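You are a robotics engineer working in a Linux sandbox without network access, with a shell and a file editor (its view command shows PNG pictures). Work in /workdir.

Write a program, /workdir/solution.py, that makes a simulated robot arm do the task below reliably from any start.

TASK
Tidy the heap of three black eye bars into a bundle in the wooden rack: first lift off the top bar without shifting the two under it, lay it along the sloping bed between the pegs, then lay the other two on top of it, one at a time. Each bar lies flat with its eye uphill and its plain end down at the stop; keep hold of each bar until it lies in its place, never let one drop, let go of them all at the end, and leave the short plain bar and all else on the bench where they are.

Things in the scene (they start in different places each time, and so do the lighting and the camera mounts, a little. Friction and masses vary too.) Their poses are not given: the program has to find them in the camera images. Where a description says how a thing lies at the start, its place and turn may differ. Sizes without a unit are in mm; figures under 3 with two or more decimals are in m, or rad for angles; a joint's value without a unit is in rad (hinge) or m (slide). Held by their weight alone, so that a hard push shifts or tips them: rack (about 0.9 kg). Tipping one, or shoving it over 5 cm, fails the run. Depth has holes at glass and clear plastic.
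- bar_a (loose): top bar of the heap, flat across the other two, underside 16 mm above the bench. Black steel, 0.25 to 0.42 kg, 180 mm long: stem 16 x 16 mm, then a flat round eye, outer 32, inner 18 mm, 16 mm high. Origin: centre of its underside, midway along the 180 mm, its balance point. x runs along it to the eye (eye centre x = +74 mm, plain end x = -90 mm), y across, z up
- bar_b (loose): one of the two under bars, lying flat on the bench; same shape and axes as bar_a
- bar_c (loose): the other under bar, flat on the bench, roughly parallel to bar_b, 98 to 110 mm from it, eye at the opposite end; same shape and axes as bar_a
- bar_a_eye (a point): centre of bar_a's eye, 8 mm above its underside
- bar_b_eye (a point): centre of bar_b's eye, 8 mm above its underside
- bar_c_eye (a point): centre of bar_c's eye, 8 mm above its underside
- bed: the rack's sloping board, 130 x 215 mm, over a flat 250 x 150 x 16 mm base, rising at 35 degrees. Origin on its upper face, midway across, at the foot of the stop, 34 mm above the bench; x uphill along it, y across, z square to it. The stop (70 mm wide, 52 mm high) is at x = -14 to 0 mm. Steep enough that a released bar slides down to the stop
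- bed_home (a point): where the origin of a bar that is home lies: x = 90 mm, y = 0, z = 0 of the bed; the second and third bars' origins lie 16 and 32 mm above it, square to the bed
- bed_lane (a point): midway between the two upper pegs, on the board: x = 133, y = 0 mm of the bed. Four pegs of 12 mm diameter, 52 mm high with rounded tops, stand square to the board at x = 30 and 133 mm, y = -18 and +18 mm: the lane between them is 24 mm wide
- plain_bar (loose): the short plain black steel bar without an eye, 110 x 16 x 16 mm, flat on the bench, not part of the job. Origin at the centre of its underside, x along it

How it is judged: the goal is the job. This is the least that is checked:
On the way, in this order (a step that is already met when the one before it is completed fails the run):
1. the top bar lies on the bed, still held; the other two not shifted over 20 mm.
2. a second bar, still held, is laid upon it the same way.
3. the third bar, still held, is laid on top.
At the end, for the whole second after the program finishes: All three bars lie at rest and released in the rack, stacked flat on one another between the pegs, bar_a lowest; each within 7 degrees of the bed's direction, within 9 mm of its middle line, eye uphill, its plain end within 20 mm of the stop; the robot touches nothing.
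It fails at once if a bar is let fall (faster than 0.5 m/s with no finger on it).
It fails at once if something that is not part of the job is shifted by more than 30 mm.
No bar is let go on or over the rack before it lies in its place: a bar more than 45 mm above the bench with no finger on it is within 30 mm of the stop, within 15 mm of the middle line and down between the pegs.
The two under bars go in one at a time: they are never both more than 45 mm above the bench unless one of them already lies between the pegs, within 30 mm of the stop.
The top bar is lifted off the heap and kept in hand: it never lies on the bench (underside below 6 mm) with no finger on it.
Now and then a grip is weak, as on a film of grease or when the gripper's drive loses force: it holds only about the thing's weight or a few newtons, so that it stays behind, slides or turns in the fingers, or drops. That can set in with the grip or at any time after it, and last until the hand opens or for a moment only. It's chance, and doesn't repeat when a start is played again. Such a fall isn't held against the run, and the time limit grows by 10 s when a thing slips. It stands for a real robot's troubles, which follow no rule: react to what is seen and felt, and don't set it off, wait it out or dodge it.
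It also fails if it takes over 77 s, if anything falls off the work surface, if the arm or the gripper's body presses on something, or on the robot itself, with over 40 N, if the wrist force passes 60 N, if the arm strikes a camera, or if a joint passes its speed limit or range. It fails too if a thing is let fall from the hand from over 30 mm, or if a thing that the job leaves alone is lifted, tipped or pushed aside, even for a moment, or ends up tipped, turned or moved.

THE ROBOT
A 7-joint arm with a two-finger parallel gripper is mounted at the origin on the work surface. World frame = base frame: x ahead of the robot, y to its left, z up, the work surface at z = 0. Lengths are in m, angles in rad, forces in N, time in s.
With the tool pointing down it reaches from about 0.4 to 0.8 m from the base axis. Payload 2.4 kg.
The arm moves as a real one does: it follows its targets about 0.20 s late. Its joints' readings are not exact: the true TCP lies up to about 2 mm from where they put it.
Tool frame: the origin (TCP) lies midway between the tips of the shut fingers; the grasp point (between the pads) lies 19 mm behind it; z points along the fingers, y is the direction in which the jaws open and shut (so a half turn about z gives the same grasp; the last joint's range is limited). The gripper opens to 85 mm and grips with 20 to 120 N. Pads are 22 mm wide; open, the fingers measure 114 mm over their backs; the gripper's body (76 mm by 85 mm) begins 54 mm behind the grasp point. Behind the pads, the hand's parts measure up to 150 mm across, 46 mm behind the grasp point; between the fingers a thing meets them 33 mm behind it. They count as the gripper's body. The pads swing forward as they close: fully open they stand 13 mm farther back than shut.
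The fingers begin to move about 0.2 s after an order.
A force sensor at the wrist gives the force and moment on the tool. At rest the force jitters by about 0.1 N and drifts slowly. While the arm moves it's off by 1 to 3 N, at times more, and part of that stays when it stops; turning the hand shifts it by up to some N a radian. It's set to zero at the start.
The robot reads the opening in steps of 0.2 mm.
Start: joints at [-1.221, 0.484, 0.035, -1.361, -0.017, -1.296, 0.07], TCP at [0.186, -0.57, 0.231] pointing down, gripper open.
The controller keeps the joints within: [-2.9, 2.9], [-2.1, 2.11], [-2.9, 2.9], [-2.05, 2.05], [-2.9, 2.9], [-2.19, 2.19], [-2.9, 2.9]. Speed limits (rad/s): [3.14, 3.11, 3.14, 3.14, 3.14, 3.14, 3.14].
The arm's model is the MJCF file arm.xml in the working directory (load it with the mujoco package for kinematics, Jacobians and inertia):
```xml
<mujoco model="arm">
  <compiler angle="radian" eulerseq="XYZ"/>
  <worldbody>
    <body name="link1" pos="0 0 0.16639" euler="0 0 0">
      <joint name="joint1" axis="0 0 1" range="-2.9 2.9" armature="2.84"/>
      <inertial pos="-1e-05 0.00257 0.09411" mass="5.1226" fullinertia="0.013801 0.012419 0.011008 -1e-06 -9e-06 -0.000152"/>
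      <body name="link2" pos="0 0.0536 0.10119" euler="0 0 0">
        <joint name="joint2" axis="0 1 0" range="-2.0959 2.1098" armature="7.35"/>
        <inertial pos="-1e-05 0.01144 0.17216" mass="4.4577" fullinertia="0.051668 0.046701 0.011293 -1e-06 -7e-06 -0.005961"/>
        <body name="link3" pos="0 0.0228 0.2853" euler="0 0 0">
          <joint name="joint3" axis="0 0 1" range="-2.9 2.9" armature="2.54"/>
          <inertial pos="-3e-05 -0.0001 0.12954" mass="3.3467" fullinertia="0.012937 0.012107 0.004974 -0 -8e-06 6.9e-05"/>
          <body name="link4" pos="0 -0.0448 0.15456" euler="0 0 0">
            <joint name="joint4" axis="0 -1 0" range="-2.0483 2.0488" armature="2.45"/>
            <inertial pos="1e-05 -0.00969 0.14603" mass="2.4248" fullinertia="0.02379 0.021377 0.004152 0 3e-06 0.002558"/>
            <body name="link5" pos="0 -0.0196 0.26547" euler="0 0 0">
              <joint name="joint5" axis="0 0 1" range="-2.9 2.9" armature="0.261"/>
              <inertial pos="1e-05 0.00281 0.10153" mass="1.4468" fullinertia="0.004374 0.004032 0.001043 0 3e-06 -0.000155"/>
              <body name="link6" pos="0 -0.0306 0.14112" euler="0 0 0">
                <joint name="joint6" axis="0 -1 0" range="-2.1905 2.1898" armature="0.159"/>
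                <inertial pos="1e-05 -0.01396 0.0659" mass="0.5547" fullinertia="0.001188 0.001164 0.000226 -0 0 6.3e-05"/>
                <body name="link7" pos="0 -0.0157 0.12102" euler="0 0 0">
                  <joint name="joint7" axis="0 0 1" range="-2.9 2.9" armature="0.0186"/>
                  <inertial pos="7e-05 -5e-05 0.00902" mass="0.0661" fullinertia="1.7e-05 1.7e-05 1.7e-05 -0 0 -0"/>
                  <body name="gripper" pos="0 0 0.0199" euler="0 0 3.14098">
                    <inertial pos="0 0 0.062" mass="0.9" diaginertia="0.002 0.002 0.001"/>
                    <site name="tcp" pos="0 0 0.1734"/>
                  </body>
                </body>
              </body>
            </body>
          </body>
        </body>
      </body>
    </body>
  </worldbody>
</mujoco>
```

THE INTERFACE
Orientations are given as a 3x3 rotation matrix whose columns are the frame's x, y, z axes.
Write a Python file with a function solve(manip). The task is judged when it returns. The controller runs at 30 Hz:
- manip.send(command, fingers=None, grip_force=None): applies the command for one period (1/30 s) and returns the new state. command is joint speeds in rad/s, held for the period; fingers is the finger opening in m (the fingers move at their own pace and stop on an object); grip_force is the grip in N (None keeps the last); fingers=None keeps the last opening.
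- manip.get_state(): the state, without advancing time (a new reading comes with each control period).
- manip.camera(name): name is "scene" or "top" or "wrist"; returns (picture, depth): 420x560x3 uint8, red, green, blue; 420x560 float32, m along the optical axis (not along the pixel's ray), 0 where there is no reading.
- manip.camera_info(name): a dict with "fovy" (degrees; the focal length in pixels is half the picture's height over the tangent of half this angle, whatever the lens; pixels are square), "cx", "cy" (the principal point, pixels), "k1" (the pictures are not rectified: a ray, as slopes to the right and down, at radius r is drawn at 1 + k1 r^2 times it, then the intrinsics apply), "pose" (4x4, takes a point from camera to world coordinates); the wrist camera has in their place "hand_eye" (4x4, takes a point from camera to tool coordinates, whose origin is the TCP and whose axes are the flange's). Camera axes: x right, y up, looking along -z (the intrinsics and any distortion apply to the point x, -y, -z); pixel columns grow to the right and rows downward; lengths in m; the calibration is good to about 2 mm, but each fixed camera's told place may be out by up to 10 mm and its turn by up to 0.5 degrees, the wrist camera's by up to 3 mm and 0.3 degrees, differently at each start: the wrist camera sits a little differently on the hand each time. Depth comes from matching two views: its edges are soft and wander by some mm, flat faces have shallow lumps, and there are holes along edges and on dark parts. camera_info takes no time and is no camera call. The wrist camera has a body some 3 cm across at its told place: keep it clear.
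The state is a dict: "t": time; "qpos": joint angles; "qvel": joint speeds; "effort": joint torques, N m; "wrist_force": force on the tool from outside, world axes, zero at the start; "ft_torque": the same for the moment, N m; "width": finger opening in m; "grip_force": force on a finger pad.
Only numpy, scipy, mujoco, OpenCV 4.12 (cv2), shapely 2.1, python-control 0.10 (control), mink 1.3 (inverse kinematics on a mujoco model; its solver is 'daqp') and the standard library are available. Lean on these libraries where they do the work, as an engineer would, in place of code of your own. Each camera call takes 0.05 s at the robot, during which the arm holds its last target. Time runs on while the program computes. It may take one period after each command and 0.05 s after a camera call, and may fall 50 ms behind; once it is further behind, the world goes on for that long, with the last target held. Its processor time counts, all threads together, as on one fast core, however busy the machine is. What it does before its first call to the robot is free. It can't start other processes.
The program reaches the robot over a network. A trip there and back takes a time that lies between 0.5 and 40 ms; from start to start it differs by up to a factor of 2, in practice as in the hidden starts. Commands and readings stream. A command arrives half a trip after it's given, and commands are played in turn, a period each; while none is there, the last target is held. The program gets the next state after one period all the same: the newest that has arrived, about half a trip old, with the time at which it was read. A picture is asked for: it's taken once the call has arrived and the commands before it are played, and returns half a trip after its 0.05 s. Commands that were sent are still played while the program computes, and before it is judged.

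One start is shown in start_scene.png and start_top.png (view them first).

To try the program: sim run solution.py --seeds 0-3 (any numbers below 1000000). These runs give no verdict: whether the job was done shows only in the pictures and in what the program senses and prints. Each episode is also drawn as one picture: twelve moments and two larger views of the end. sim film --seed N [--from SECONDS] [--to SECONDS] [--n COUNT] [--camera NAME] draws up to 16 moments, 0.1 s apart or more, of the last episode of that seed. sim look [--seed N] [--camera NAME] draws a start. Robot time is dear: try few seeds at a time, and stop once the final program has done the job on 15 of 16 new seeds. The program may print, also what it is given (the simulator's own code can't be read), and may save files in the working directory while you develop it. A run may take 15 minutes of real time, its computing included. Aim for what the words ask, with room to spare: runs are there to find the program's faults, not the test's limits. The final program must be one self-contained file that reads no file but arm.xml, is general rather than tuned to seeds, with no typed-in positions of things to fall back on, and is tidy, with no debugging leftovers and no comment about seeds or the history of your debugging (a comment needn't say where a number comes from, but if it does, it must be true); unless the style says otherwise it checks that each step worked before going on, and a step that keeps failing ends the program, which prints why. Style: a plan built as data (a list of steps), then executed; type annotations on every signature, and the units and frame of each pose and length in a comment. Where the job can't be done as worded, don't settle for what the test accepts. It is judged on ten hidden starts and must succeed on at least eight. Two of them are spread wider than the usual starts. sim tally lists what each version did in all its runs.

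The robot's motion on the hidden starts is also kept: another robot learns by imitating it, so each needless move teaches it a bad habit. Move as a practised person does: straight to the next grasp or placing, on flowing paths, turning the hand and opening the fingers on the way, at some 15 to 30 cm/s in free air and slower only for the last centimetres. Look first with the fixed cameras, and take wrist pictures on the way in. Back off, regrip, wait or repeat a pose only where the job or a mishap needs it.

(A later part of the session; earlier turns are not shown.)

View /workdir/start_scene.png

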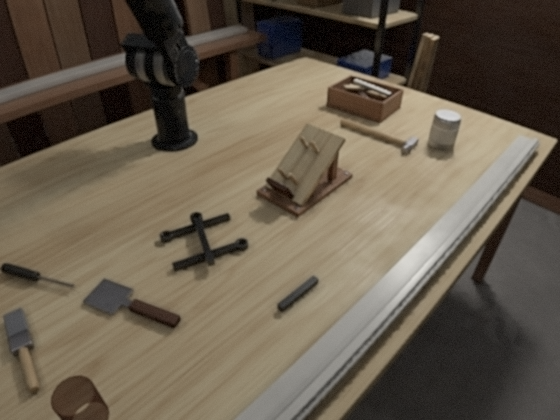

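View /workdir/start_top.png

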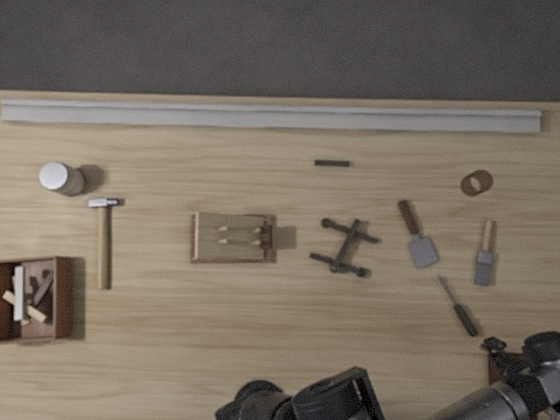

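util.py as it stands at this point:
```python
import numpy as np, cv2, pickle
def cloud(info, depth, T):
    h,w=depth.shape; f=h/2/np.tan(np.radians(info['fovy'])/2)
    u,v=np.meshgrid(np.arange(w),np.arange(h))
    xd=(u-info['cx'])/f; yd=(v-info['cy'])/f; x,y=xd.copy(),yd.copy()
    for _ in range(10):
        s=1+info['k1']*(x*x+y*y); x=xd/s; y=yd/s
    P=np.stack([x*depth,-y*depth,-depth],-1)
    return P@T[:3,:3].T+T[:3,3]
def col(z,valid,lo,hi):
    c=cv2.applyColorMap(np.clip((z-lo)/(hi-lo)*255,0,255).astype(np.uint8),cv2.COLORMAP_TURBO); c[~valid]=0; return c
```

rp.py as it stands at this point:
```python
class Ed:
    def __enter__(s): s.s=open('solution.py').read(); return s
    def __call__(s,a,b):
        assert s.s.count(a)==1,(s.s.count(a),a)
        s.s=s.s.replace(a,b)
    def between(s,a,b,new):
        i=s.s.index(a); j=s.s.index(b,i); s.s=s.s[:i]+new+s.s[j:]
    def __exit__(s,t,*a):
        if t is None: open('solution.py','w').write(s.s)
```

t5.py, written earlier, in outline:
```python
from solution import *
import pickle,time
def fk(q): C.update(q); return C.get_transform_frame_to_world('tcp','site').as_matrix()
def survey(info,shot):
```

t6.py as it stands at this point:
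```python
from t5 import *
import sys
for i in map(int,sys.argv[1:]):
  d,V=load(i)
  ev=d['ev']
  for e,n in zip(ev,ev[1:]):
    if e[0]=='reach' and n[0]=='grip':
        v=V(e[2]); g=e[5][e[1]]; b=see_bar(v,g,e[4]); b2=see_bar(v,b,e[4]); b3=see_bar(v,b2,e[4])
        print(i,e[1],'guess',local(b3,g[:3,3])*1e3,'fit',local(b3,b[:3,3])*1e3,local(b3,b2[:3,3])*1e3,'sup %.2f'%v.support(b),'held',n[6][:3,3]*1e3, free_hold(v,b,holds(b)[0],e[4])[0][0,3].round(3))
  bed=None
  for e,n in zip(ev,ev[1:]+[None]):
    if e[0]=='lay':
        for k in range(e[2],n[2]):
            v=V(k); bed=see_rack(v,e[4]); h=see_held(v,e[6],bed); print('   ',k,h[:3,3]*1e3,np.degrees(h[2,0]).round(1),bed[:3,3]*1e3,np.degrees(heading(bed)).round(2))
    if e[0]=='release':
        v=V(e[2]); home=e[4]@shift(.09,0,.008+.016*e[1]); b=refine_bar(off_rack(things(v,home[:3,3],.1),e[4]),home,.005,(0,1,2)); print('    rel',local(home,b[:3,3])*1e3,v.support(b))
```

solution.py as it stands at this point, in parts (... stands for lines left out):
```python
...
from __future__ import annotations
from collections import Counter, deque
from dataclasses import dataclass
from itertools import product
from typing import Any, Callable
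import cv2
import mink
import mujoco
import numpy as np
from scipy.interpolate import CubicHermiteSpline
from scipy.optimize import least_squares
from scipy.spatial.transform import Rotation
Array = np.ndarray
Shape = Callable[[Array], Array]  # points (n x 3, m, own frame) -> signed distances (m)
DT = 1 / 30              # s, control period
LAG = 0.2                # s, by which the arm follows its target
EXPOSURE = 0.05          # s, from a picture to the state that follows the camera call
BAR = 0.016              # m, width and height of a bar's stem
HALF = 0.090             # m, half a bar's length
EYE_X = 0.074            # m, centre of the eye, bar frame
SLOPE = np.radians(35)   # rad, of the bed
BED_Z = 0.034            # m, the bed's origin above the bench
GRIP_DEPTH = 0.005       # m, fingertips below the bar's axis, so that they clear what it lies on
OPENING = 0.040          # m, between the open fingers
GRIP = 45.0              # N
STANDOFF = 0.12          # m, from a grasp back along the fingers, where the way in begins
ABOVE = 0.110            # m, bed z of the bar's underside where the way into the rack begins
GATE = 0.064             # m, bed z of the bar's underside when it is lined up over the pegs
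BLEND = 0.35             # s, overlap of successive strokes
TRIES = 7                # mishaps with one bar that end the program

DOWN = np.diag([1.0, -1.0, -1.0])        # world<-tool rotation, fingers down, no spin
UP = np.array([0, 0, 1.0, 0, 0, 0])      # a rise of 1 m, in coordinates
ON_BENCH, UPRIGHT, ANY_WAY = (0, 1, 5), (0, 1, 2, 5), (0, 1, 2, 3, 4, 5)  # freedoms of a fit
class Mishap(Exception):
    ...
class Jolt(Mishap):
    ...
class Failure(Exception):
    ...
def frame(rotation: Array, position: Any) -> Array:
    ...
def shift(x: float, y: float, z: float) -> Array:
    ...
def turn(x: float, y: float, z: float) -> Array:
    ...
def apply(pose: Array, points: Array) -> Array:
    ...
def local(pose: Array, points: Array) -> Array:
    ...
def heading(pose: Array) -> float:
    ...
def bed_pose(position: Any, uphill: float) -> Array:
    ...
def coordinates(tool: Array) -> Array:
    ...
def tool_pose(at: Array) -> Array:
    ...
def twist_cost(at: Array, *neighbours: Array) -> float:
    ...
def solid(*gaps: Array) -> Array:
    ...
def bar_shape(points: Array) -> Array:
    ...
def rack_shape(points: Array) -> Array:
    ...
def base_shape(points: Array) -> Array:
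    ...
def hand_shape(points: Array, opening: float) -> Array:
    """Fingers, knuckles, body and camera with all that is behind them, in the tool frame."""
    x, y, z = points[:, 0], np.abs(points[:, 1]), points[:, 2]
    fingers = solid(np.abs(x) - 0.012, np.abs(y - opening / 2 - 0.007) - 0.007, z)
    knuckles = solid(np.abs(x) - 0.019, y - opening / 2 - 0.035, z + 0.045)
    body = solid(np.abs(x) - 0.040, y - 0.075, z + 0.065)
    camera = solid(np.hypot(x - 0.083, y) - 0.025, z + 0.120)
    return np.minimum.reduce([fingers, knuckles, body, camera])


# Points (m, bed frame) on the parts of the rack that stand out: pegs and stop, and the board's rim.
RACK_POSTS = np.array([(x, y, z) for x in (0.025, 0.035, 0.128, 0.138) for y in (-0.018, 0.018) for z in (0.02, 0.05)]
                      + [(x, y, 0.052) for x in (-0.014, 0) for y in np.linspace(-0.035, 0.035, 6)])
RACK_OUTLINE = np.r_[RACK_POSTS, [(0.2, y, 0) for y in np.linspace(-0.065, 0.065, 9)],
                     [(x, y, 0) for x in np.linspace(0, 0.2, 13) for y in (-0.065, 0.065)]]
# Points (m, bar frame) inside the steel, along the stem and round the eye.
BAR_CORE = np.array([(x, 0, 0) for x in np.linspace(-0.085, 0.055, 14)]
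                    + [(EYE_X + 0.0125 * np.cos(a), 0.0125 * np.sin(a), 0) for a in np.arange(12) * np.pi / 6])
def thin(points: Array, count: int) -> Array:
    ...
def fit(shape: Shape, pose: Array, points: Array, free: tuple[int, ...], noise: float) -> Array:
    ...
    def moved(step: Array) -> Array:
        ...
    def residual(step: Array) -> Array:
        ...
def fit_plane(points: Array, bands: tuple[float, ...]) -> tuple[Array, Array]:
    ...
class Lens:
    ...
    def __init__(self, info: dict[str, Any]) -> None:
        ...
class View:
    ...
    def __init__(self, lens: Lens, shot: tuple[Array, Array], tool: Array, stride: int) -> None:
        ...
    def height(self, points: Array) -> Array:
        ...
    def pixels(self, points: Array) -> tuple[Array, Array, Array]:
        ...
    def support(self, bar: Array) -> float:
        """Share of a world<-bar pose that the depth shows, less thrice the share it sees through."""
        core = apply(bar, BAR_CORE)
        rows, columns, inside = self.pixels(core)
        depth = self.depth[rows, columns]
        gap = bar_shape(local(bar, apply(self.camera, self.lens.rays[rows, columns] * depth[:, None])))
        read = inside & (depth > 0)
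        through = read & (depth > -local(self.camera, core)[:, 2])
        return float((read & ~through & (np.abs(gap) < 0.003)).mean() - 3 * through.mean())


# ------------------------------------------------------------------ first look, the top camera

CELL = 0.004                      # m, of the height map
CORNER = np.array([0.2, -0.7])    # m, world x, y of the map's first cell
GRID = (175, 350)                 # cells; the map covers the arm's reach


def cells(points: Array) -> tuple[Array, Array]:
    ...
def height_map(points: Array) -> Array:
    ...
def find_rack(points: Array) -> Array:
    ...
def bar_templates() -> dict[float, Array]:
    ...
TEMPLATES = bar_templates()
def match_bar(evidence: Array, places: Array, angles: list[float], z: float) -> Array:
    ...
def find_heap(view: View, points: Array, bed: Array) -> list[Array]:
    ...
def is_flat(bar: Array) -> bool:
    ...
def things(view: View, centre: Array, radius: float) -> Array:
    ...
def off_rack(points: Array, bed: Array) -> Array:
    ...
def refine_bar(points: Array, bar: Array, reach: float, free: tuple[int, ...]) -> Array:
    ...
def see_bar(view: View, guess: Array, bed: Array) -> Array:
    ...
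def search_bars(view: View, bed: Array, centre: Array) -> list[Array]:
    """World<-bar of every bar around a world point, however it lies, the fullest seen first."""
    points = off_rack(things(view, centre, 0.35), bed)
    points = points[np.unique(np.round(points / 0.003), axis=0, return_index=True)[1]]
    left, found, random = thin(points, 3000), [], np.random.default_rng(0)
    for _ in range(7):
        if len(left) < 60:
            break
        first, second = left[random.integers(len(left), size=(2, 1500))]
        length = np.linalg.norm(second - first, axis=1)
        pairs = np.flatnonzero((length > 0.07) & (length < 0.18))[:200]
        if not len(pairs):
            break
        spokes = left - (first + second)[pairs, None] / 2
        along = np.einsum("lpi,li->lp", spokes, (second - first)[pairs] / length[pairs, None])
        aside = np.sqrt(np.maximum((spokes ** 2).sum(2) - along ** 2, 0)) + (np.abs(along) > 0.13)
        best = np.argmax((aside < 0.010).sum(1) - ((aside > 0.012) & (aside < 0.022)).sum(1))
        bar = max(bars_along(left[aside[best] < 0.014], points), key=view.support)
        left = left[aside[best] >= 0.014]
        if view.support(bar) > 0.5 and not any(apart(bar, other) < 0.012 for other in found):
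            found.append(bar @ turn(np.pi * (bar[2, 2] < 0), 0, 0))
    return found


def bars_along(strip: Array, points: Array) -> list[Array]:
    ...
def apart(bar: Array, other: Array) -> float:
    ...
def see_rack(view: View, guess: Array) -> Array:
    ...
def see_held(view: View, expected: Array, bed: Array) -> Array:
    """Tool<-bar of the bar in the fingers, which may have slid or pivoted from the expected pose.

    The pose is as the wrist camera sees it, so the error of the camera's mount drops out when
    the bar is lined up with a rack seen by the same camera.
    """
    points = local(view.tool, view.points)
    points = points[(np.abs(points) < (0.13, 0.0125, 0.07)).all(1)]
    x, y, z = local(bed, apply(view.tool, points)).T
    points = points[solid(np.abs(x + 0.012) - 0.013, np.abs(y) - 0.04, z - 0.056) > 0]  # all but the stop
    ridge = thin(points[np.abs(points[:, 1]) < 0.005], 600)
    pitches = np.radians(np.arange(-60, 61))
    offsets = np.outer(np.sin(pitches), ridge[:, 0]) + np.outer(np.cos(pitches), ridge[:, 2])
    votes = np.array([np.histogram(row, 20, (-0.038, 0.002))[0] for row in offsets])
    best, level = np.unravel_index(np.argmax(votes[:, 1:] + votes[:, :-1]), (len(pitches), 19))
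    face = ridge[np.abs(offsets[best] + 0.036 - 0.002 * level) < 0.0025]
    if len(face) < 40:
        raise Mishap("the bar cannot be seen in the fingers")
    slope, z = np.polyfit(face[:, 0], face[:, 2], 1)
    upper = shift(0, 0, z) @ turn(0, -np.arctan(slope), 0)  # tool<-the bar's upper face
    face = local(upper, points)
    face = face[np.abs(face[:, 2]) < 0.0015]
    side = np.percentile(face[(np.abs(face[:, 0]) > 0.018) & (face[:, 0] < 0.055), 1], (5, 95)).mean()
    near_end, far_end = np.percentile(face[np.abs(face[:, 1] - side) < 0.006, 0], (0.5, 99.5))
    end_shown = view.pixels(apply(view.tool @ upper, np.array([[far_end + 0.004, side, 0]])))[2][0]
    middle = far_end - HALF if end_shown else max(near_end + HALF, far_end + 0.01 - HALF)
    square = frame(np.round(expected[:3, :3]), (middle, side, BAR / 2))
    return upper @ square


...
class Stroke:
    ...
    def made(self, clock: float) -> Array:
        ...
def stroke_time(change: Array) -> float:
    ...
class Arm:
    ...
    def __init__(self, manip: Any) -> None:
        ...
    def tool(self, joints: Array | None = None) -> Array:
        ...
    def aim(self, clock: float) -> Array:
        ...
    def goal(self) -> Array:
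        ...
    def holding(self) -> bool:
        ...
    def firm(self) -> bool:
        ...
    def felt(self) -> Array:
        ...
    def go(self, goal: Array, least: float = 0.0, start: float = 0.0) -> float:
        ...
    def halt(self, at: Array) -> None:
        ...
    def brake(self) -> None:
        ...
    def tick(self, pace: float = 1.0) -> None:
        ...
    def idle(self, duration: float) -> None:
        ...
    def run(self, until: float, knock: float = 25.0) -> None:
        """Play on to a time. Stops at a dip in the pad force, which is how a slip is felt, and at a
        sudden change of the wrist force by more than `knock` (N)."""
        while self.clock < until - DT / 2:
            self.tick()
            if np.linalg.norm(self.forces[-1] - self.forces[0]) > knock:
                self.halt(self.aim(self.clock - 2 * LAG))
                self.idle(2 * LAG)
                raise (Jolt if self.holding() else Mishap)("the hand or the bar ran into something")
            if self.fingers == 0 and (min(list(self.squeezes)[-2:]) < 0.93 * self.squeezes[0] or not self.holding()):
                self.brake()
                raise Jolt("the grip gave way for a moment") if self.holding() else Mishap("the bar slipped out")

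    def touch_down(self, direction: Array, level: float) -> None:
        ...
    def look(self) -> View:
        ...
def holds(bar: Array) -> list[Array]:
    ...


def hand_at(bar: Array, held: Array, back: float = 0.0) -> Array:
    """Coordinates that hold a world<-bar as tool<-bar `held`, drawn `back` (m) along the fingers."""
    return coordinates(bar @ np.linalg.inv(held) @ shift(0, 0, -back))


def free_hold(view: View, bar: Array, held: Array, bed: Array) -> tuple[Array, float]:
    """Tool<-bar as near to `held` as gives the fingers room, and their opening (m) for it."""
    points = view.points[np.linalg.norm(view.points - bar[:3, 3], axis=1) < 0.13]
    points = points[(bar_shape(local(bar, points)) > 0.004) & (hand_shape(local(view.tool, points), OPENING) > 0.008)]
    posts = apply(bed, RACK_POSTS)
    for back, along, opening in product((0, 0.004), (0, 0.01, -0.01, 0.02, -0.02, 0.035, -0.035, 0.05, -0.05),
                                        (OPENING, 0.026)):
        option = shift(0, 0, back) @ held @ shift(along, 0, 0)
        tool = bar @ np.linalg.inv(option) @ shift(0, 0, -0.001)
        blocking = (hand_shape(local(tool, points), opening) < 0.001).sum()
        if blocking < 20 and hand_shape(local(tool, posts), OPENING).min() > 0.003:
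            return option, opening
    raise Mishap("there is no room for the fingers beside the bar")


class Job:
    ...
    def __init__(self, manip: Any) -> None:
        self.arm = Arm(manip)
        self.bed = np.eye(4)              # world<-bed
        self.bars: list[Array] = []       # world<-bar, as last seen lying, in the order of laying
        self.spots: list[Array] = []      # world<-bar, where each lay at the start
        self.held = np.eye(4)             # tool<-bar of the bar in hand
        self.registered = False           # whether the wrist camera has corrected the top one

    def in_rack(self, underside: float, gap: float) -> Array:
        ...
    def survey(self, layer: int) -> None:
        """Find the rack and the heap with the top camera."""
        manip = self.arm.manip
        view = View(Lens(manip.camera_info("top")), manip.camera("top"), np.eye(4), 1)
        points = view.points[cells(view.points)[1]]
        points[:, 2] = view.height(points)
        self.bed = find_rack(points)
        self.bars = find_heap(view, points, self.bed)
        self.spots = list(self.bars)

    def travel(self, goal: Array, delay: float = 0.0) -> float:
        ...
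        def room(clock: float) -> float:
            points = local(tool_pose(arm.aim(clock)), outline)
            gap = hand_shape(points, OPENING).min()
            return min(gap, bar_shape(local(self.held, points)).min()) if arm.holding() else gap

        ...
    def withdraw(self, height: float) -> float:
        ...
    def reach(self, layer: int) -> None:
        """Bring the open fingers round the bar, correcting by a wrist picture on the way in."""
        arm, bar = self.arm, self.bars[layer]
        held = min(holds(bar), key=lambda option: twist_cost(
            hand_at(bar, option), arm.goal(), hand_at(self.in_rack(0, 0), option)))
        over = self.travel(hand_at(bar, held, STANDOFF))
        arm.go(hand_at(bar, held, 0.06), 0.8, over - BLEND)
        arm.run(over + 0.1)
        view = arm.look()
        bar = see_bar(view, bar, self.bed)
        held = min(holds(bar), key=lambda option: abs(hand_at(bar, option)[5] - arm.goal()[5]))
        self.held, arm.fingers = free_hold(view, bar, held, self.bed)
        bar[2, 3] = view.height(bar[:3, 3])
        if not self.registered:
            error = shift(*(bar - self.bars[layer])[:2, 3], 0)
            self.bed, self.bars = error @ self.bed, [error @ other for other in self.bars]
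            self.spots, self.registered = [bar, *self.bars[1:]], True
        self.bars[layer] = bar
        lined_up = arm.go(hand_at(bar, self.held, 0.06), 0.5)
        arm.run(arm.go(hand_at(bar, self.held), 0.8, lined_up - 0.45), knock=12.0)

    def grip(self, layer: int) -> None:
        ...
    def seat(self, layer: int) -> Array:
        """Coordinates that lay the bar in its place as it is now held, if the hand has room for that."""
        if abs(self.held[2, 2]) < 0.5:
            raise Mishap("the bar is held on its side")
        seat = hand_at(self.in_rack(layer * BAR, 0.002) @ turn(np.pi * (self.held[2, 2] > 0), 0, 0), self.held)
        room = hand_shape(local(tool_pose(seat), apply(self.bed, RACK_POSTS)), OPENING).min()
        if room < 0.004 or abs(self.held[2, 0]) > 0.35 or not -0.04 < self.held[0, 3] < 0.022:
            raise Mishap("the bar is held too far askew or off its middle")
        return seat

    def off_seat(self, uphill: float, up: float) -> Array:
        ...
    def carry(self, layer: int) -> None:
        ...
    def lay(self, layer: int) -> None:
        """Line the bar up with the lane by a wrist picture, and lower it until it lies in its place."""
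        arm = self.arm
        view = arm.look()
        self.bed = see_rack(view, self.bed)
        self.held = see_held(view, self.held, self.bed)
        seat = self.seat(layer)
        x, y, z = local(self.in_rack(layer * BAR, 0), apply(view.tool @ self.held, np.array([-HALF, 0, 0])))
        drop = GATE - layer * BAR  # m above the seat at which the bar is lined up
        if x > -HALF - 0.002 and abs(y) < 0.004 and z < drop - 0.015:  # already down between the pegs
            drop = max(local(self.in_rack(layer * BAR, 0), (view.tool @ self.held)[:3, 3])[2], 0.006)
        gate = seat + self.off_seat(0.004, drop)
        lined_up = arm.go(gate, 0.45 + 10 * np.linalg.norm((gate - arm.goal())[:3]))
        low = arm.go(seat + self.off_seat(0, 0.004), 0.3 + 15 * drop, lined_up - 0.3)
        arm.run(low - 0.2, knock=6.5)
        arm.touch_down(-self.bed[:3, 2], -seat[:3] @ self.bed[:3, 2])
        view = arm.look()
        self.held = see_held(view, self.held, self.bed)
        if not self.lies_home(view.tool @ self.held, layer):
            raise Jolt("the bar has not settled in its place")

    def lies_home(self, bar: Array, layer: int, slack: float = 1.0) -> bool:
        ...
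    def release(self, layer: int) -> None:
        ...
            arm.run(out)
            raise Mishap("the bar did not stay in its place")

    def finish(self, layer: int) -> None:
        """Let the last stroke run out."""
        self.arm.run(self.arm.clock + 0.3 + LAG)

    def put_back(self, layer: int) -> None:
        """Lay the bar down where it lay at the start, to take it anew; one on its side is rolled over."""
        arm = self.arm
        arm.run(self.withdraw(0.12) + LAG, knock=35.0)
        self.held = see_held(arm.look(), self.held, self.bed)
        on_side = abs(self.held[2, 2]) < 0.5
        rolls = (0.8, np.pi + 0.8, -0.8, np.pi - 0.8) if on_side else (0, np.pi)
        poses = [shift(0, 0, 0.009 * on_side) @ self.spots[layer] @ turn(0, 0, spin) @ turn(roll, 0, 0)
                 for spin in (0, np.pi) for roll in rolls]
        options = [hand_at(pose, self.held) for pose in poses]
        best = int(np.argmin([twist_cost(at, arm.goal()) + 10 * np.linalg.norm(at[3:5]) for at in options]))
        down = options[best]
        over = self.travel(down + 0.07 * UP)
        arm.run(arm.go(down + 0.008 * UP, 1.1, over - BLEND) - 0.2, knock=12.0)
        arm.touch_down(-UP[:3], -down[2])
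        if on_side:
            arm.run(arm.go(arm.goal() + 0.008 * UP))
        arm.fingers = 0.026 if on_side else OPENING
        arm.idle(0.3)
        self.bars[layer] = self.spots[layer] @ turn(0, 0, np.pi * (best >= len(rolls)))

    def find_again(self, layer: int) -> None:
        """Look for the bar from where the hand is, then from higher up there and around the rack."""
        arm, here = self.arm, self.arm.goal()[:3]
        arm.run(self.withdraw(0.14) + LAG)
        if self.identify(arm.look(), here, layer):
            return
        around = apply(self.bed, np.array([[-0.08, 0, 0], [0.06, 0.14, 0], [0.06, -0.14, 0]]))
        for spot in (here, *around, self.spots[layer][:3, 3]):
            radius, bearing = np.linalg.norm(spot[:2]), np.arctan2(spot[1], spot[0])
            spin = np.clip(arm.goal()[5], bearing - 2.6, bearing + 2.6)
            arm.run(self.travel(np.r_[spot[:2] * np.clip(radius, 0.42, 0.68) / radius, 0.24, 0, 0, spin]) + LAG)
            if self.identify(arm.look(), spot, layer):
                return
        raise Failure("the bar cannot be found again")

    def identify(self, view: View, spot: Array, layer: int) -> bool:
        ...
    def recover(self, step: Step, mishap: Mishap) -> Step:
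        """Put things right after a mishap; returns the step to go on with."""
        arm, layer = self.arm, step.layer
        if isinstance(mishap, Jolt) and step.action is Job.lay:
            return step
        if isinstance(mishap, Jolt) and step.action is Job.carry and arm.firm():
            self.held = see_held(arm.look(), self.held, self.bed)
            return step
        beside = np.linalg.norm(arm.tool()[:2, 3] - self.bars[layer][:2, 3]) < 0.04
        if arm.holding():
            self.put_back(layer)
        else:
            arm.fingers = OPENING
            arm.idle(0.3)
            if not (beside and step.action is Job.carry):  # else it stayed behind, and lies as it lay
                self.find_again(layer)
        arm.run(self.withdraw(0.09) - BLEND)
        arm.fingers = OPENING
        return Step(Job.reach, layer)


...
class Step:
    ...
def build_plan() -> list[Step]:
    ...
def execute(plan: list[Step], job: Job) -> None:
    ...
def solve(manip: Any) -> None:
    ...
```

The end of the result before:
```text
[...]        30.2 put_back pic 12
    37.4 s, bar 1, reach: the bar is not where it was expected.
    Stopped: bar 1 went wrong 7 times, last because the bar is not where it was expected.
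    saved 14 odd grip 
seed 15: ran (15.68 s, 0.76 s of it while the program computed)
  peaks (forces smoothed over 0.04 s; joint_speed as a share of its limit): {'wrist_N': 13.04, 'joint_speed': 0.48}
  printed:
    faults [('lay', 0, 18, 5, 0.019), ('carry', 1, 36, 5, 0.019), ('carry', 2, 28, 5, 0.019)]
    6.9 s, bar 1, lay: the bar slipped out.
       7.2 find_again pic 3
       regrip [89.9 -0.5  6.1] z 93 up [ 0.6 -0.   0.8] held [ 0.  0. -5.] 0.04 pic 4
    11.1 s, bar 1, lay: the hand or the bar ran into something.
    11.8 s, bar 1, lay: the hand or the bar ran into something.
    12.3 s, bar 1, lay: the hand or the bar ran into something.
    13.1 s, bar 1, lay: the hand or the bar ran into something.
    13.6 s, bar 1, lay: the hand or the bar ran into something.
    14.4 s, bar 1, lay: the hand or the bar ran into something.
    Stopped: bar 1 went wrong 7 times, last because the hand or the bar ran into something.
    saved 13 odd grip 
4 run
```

```bash
cd /workdir; cat > vv.py <<'E'
import sys
from util import *
ims=[]
for a in sys.argv[1:]:
    r,ks=a.split(':'); d=pickle.load(open(f'data/run{r}.pkl','rb'))
    for k in ks.split(','):
        im=d['pics'][int(k)][1][0][...,::-1].copy(); cv2.putText(im,f'{r}:{k} t={d["pics"][int(k)][2]["t"]:.1f}',(5,20),0,.7,(0,0,255),2); ims.append(im)
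while len(ims)%4: ims.append(ims[0]*0)
im=np.vstack([np.hstack(ims[i:i+4]) for i in range(0,len(ims),4)])
cv2.imwrite('m.png',cv2.resize(im,None,fx=.8,fy=.8,interpolation=cv2.INTER_AREA))
E
python vv.py 15:3,4,5,6,7,8,12,14 16:3,4,8,10 14:2,3,5,7 13:3,4,5,7
```

View /workdir/m.png

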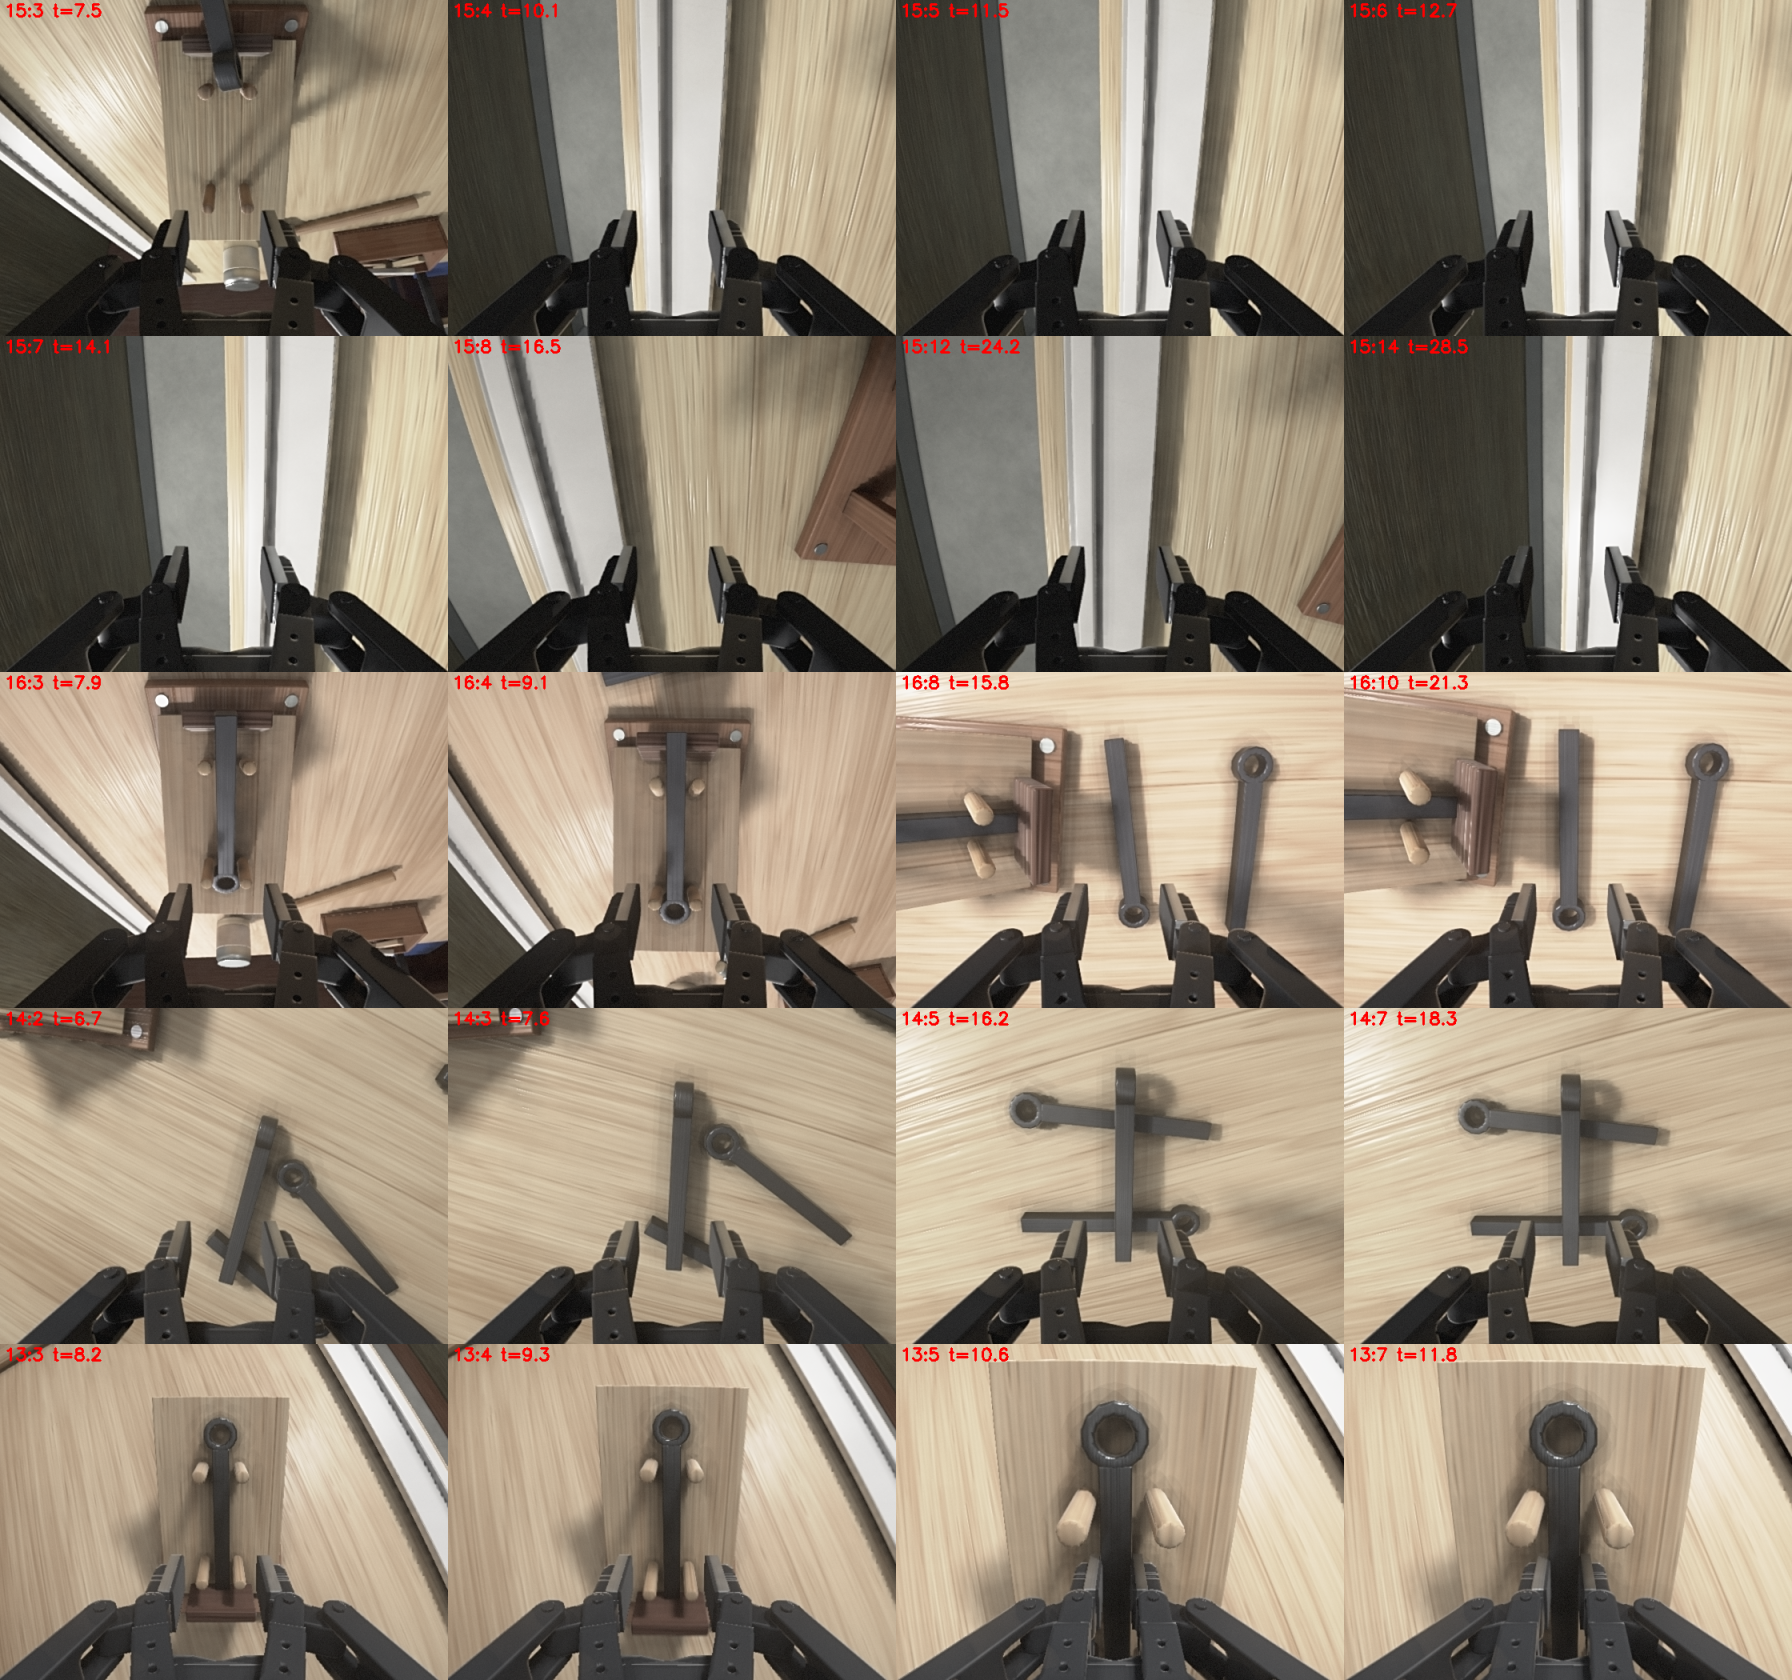

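```bash
cd /workdir; python - <<'E'
from rp import Ed
with Ed() as r:
    r("TRIES = 7 ","TRIES = 9 ")
    r("OPENING = 0.040          # m, between the open fingers","OPENING = 0.040          # m, between the open fingers\nNARROW = 0.026           # m, the same where there is little room")
    r.between("    fingers = solid(np.abs(x) - 0.012","    camera = solid",'''    pads = solid(np.abs(x) - 0.012, np.abs(y - opening / 2 - 0.004) - 0.004, z)
    fingers = solid(np.abs(x) - 0.012, np.abs(y - opening / 2 - 0.007) - 0.007, z + 0.008)
    flare = (y + 0.6 * z - 0.0065 - opening / 4) / np.hypot(1, 0.6)
    knuckles = solid(np.abs(x) - 0.019, np.maximum(flare, y - 0.066), z + 0.043)
    body = solid(np.abs(x) - 0.040, y - 0.044, z + 0.070)
''')
    r("[fingers, knuckles, body, camera]","[pads, fingers, knuckles, body, camera]")
    r("for y in np.linspace(-0.035, 0.035, 6)])","for y in np.linspace(-0.035, 0.035, 8)])")
    r('''- 3 * through.mean())
''','''- 3 * through.mean())

    def stands_out(self, bar: Array) -> bool:
        """Whether what is at a world<-bar pose is darker than the bench, and ends where a bar would."""
        core, ends = apply(bar, BAR_CORE), apply(bar, np.array([[HALF + 0.012, 0, 0], [-HALF - 0.012, 0, 0]]))
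        rows, columns, _ = self.pixels(core)
        dark = np.median(self.picture[rows, columns]) < 0.75 * np.percentile(self.picture[::8, ::8], 70)
        rows, columns, inside = self.pixels(ends)
        return bool(dark and (inside & (self.depth[rows, columns] > -local(self.camera, ends)[:, 2])).any())
''')
    r("""    points = off_rack(things(view, centre, 0.35), bed)
""","""    points = off_rack(things(view, centre, 0.35), bed)
    points = points[np.linalg.norm(points[:, :2], axis=1) < 0.86]
""")
    r("if view.support(bar) > 0.5 and not any(","if view.support(bar) > 0.5 and view.stands_out(bar) and not any(")
    r('''    square = frame(np.round(expected[:3, :3]), (middle, side, BAR / 2))
    return upper @ square
''','''    eye_way, face_up = np.sign(expected[0, 0]), np.sign(expected[2, 2])
    return upper @ frame(np.diag([eye_way, eye_way * face_up, face_up]), (middle, side, BAR / 2))
''')
    r('''            if np.linalg.norm(self.forces[-1] - self.forces[0]) > knock:
''','''            change = self.forces[-1] - self.forces[0]
            unloading = change[2] < -0.5 * np.linalg.norm(change)  # as when a bar is lifted off
            if np.linalg.norm(change) > (35.0 if unloading else knock):
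''')
    r.between("def free_hold","class Job",'''def on_side(held: Array) -> bool:
    """Whether a tool<-bar pose has the eye's hole across the jaws."""
    return bool(abs(held[1, 2]) > 0.7)


# Ways to vary a grasp, the mildest first: along the bar (m), roll about it (rad), shallower (m), opening (m).
GRASPS = sorted(product((0, 0.01, -0.01, 0.018, -0.018, 0.035, -0.035, 0.05, -0.05, -0.065),
                        (0, 0.1, -0.1, 0.2, -0.2), (0, 0.003), (OPENING, NARROW)),
                key=lambda way: (abs(way[0]) > 0.02, 100 * abs(way[0]) + 8 * abs(way[1]) + 400 * way[2] - 30 * way[3]))


def free_grasp(view: View, bar: Array, held: Array, bed: Array) -> tuple[Array, Array, float]:
    """The grasp nearest to tool<-bar `held` that leaves the hand room: tool<-bar on the way in,
    tool<-bar once the pads have squared the bar up, and the fingers' opening (m)."""
    points = view.points[np.linalg.norm(view.points - bar[:3, 3], axis=1) < 0.13]
    points = points[(bar_shape(local(bar, points)) > 0.004) & (hand_shape(local(view.tool, points), OPENING) > 0.008)]
    points, posts = thin(points, 8000), apply(bed, RACK_POSTS)
    for along, roll, back, opening in GRASPS:
        squared = shift(0, 0, back + 0.004 * on_side(held)) @ held @ shift(along, 0, 0)
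        tool = bar @ np.linalg.inv(squared @ turn(roll, 0, 0))
        if hand_shape(local(tool, posts), opening).min() > 0.005 and (hand_shape(local(tool, points), opening) < 0).sum() < 6:
            return squared @ turn(roll, 0, 0), squared, opening
    raise Mishap("there is no room for the fingers beside the bar")


''')
    r("self.held, arm.fingers = free_hold(view, bar, held, self.bed)","held, self.held, arm.fingers = free_grasp(view, bar, held, self.bed)")
    r("arm.go(hand_at(bar, self.held, 0.06), 0.5)","arm.go(hand_at(bar, held, 0.06), 0.5)")
    r("arm.go(hand_at(bar, self.held), 0.8,","arm.go(hand_at(bar, held), 0.8,")
    r("""            self.spots, self.registered = [bar, *self.bars[1:]], True
        self.bars[layer] = bar
""","""            between = frame(self.bars[2][:3, :3], (self.bars[1] + self.bars[2])[:3, 3] / 2)
            self.spots = [bar, between, between]
        self.bars[layer] = bar
""")
    r("        if not self.registered:\n","        if not self.spots:  # the first close look shows by how much the top camera is out\n")
    r("        self.registered = False           # whether the wrist camera has corrected the top one\n","")
    r("        self.spots = list(self.bars)\n","")
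    r("# world<-bar, where each lay at the start","# world<-bar, where each can be laid down in the heap's place")
    r("self.spots[layer][:3, 3]):","self.bars[layer][:3, 3]):")
    r("""            gap = hand_shape(points, OPENING).min()
            return min(gap, bar_shape(local(self.held, points)).min()) if arm.holding() else gap
""","""            if arm.holding():
                return min(hand_shape(points, BAR).min(), bar_shape(local(self.held, points)).min())
            return hand_shape(points, OPENING).min()
""")
    r("""        if abs(self.held[2, 2]) < 0.5:
            raise""","""        if on_side(self.held):
            raise""")
    r("[2], 0.006)","[2], 0.012)")
    r.between("    def put_back","    def find_again",'''    def put_back(self, layer: int) -> None:
        """Lay the bar down in the heap's place, to take it anew. A bar held on its side is set down
        rolled past its tipping point, so that it settles flat as the fingers leave."""
        arm, rolling = self.arm, on_side(self.held)
        arm.run(self.withdraw(0.12) + LAG, knock=35.0)
        if not rolling:
            self.held = see_held(arm.look(), self.held, self.bed)
        rolls = (0.62, np.pi + 0.62, -0.62, np.pi - 0.62) if rolling else (0, np.pi)
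        options = [(flat, hand_at(flat @ turn(roll, 0, 0), self.held) + 0.004 * rolling * UP)
                   for flat in (self.spots[layer], self.spots[layer] @ turn(0, 0, np.pi)) for roll in rolls]

        def cost(option: tuple[Array, Array]) -> float:
            at = option[1]
            room = hand_shape(local(tool_pose(at), apply(self.bed, RACK_OUTLINE)), OPENING).min()
            wrist = np.linalg.norm((tool_pose(at) @ shift(0, 0, -0.314))[:2, 3])  # m from the base axis
            return twist_cost(at, arm.goal()) + 10 * (np.linalg.norm(at[3:5]) + abs(wrist - 0.6) + (room < 0.02))

        flat, down = min(options, key=cost)
        over = self.travel(down + 0.07 * UP)
        arm.run(arm.go(down + 0.008 * UP, 1.2, over - BLEND) - 0.2, knock=12.0)
        arm.touch_down(-UP[:3], -down[2] + 0.0 * rolling)
        arm.fingers, self.bars[layer] = (0.022 if rolling else OPENING), flat
        arm.idle(0.25)
        arm.run(arm.go(coordinates(tool_pose(arm.goal()) @ shift(0, 0, -0.03)), 0.5) - 0.2)

'''.replace(" + 0.0 * rolling",""))
E
sed -i 's/free_hold(v,b,holds(b)\[0\],e\[4\])\[0\]\[0,3\].round(3)/(lambda g:"%.3f,%.2f,%.3f,%.3f"%(g[0][0,3],g[0][1,2],g[0][2,3],g[2]))(free_grasp(v,b,holds(b)[0],e[4]))/' t6.py; sed -i '/^  bed=None/,$d' t6.py;  python t6.py 1 2 3 5 6 7 8 9 10 11 12 16| grep guess | awk '{print $1,$NF}' | sort | uniq -c
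cat > t7.py <<'E'
from t5 import *
import sys
for a in sys.argv[1:]:
    r,ks=a.split(':'); d,V=load(r)
    for k in map(int,ks.split(',')):
        e=[e for e in d['ev'] if e[2]<=k][-1]; v=V(k); t=time.time()
        print(r,k,[(local(e[4],b[:3,3])*1e3,b[2,:3],round(v.support(b),2)) for b in search_bars(v,e[4],v.tool[:3,3])],round(time.time()-t,2))
E
OMP_NUM_THREADS=1 python t7.py 15:3,5,7,9 16:3 14:2,6 13:3 4:13
```

```text
      3 1 0.000,0.00,-0.005,0.040
      3 10 0.000,0.00,-0.005,0.040
      3 11 0.000,0.00,-0.005,0.040
      5 12 0.000,0.00,-0.005,0.040
      6 16 -0.010,0.10,-0.005,0.026
      2 16 0.000,0.00,-0.005,0.040
      1 16 0.000,0.10,-0.005,0.026
      3 2 0.000,0.00,-0.005,0.040
      3 3 0.000,0.00,-0.005,0.040
      3 5 0.000,0.00,-0.005,0.040
      3 6 0.000,0.00,-0.005,0.040
      4 7 0.000,0.00,-0.005,0.040
      5 8 0.000,0.00,-0.005,0.040
      3 9 0.000,0.00,-0.005,0.040
15 3 [] 0.95
15 5 [] 0.01
15 7 [] 0.01
15 9 [] 0.02
16 3 [(array([75.74, -1.23, 35.36]), array([ 0.29, -0.02,  0.96]), 0.96)] 0.82
14 2 [(array([-137.16,  204.7 ,   79.1 ]), array([-0.06, -1.  ,  0.04]), 1.0), (array([-224.98,  211.06,  125.26]), array([0.01, 0.  , 1.  ]), 0.96)] 1.35
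14 6 [(array([-205.33,  256.21,  131.28]), array([ 0.  , -1.  ,  0.01]), 0.96), (array([-224.18,  210.58,  125.71]), array([ 0.  , -0.01,  1.  ]), 0.92), (array([-183.14,  301.07,   96.11]), array([-0.01,  0.  ,  1.  ]), 0.96)] 0.69
13 3 [(array([90.56, -0.99,  7.97]), array([ 0.57, -0.01,  0.82]), 1.0)] 1.47
4 13 [] 1.1
```

```bash
cd /workdir; python - <<'E'
from t5 import *
import solution as S
d,V=load(4); v=V(13); e=[e for e in d['ev'] if e[2]<=13][-1]
o=S.View.stands_out
def f(s,b):
    r,c,_=s.pixels(apply(b,BAR_CORE)); print(local(e[4],b[:3,3]),s.support(b),o(s,b),np.median(s.picture[r,c]),np.percentile(s.picture,70)); return o(s,b)
S.View.stands_out=f
search_bars(v,e[4],v.tool[:3,3]); print(v.support(e[4]@shift(.09,0,.04)))
E
python vv.py 4:13
```

View /workdir/m.png

```text
[ 0.09 -0.    0.04] 0.9615384615384616 False 56.0 192.0
0.9230769230769231
```

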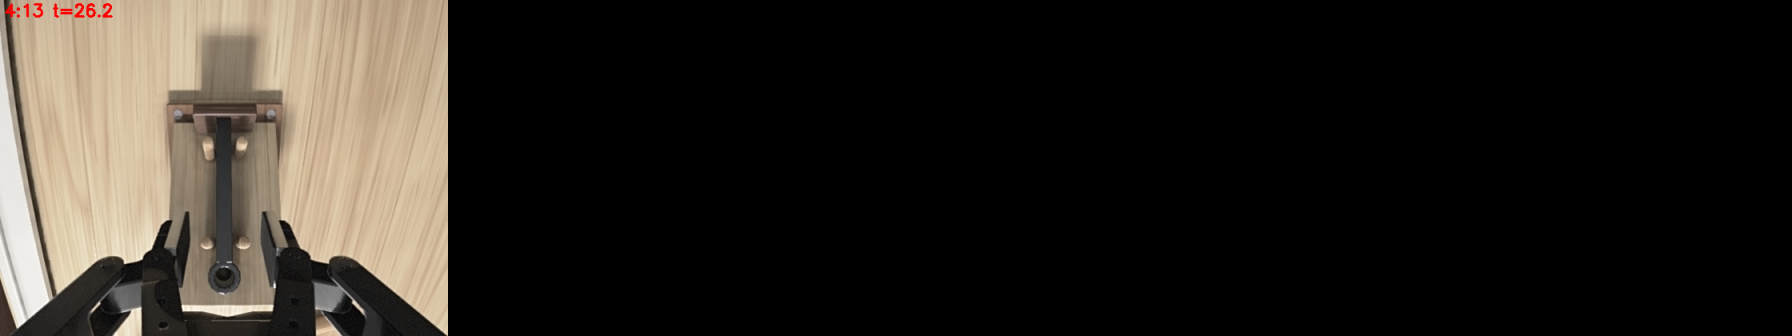

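```bash
cd /workdir; python - <<'E'
from rp import Ed
with Ed() as r:
    r("""        core, ends = apply(bar, BAR_CORE), apply(bar, np.array([[HALF + 0.012, 0, 0], [-HALF - 0.012, 0, 0]]))
        rows, columns, _ = self.pixels(core)
""","""        ends = apply(bar, np.outer((-0.12, -0.11, -0.10, 0.10, 0.11, 0.12), (1, 0, 0)))
        rows, columns, _ = self.pixels(apply(bar, BAR_CORE))
""")
E
sim run dev.py --seeds 12-15 | grep -v drawn
```

```text
seed 12: ran (59.24 s, 2.07 s of it while the program computed)
  peaks (forces smoothed over 0.04 s; joint_speed as a share of its limit): {'wrist_N': 22.59, 'joint_speed': 0.66}
  printed:
    faults [('lay', 0, 16, 5, 0.019), ('carry', 1, 44, 5, 0.019), ('carry', 2, 54, 5, 0.019)]
    6.9 s, bar 1, lay: the bar slipped out.
       7.2 find_again pic 3
       regrip [91.8  1.   7.7] z 93 up [ 0.6 -0.   0.8] held [ 0.  0. -5.] 0.04 pic 4
    10.8 s, bar 1, lay: the hand or the bar ran into something.
    18.6 s, bar 2, carry: the bar slipped out.
       18.9 find_again pic 10
       regrip [-85.5  40.7  31. ] z 12 up [ 0. -1.  0.] held [ 0.  0. -1.] 0.026 pic 11
    21.5 s, bar 2, carry: the bar is held on its side.
       21.5 put_back pic 12
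    27.9 s, bar 2, reach: the bar is not where it was expected.
       28.2 find_again pic 13
       regrip [-209.3   52.1  118.7] z 12 up [ 0.  1. -0.] held [ 0.  0. -1.] 0.04 pic 14
    31.4 s, bar 2, carry: the bar is held on its side.
       31.4 put_back pic 15
    37.8 s, bar 2, reach: the bar is not where it was expected.
       38.1 find_again pic 16
       regrip [-208.8   53.3  118.3] z 12 up [ 0.1 -1.  -0. ] held [ 0.  0. -1.] 0.04 pic 17
    41.3 s, bar 2, carry: the bar is held on its side.
       41.3 put_back pic 18
    47.8 s, bar 2, reach: the bar is not where it was expected.
       48.1 find_again pic 19
       regrip [-208.6   54.4  118.2] z 12 up [0. 1. 0.] held [ 0.  0. -1.] 0.04 pic 20
    51.4 s, bar 2, carry: the bar is held on its side.
       51.4 put_back pic 21
    57.9 s, bar 2, reach: the bar is not where it was expected.
    Stopped: bar 2 went wrong 9 times, last because the bar is not where it was expected.
    saved 20 odd grip 
seed 13: ran (39.06 s, 0.81 s of it while the program computed)
  peaks (forces smoothed over 0.04 s; joint_speed as a share of its limit): {'wrist_N': 16.63, 'joint_speed': 0.61}
  printed:
    faults [('carry', 0, 48, 5, 0.019), ('carry', 1, 40, 5, 0.019), ('lay', 2, 1, 5, 0.019)]
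    6.5 s, bar 1, lay: the bar slipped out.
       6.8 find_again pic 3
       regrip [76.9 -0.4 33.9] z 107 up [0.3 0.  1. ] held [ 0.  0. -5.] 0.04 pic 4
    17.0 s, bar 2, carry: the grip gave way for a moment.
    18.3 s, bar 2, carry: the bar slipped out.
       18.6 find_again pic 10
       regrip [-120.2   56.1   51.4] z 8 up [0. 0. 1.] held [ 0.  0. -5.] 0.04 pic 11
    30.7 s, bar 3, lay: the bar slipped out.
       31.0 find_again pic 17
       regrip [71.2 -1.1 48.6] z 117 up [0.5 0.  0.9] held [ 0.  0. -5.] 0.04 pic 18
    The three bars lie stacked in the rack.
    saved 17 odd grip 
seed 14: ran (41.12 s, 1.07 s of it while the program computed)
  peaks (forces smoothed over 0.04 s; joint_speed as a share of its limit): {'wrist_N': 15.93, 'joint_speed': 0.65}
  printed:
    faults [('carry', 0, 53, 5, 0.019), ('lay', 1, 13, 5, 0.019), ('carry', 2, 33, 5, 0.019)]
    6.6 s, bar 1, carry: the bar slipped out.
       6.9 find_again pic 2
       regrip [-115.1   15.7   49.5] z 8 up [0. 0. 1.] held [ 0.  0. -5.] 0.04 pic 4
    13.1 s, bar 1, carry: the grip gave way for a moment.
    22.6 s, bar 2, lay: the bar slipped out.
       22.9 find_again pic 11
       regrip [91.2  0.7 23.9] z 106 up [ 0.6 -0.   0.8] held [ 0.  0. -5.] 0.04 pic 12
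    26.4 s, bar 2, lay: the hand or the bar ran into something.
    32.3 s, bar 3, carry: the bar slipped out.
       regrip [-180.8  304.7   96.2] z 8 up [0. 0. 1.] held [ 0.  0. -5.] 0.04 pic 18
    The three bars lie stacked in the rack.
    saved 18 odd grip [(32.08, 14.8, 37.0), (32.11, 15.5, 15.1), (32.14, 15.5, 11.4), (32.17, 15.5, 8.6), (32.27, 4.1, 0.0)]
seed 15: ran (39.89 s, 1.3 s of it while the program computed)
  peaks (forces smoothed over 0.04 s; joint_speed as a share of its limit): {'wrist_N': 16.97, 'joint_speed': 0.58}
  printed:
    faults [('carry', 0, 46, 5, 0.019), ('carry', 1, 26, 5, 0.019), ('carry', 2, 50, 5, 0.019)]
    6.2 s, bar 1, lay: the bar slipped out.
       6.5 find_again pic 3
       regrip [76.1 -0.5 32.6] z 107 up [ 0.3 -0.   1. ] held [ 0.  0. -5.] 0.04 pic 4
    17.4 s, bar 2, carry: the bar slipped out.
       17.7 find_again pic 9
       regrip [-127.6   -2.7   55.5] z 8 up [0. 0. 1.] held [ 0.  0. -5.] 0.04 pic 11
    24.2 s, bar 2, carry: the grip gave way for a moment.
    30.4 s, bar 3, carry: the bar slipped out.
       regrip [-201.7   88.5  106.6] z 8 up [0. 0. 1.] held [ 0.  0. -5.] 0.04 pic 17
    The three bars lie stacked in the rack.
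    saved 19 odd grip [(24.04, 15.0, 32.3), (24.07, 15.0, 30.6), (30.23, 14.8, 36.7), (30.26, 15.5, 14.1), (30.43, 4.4, 0.0)]
4 run
```

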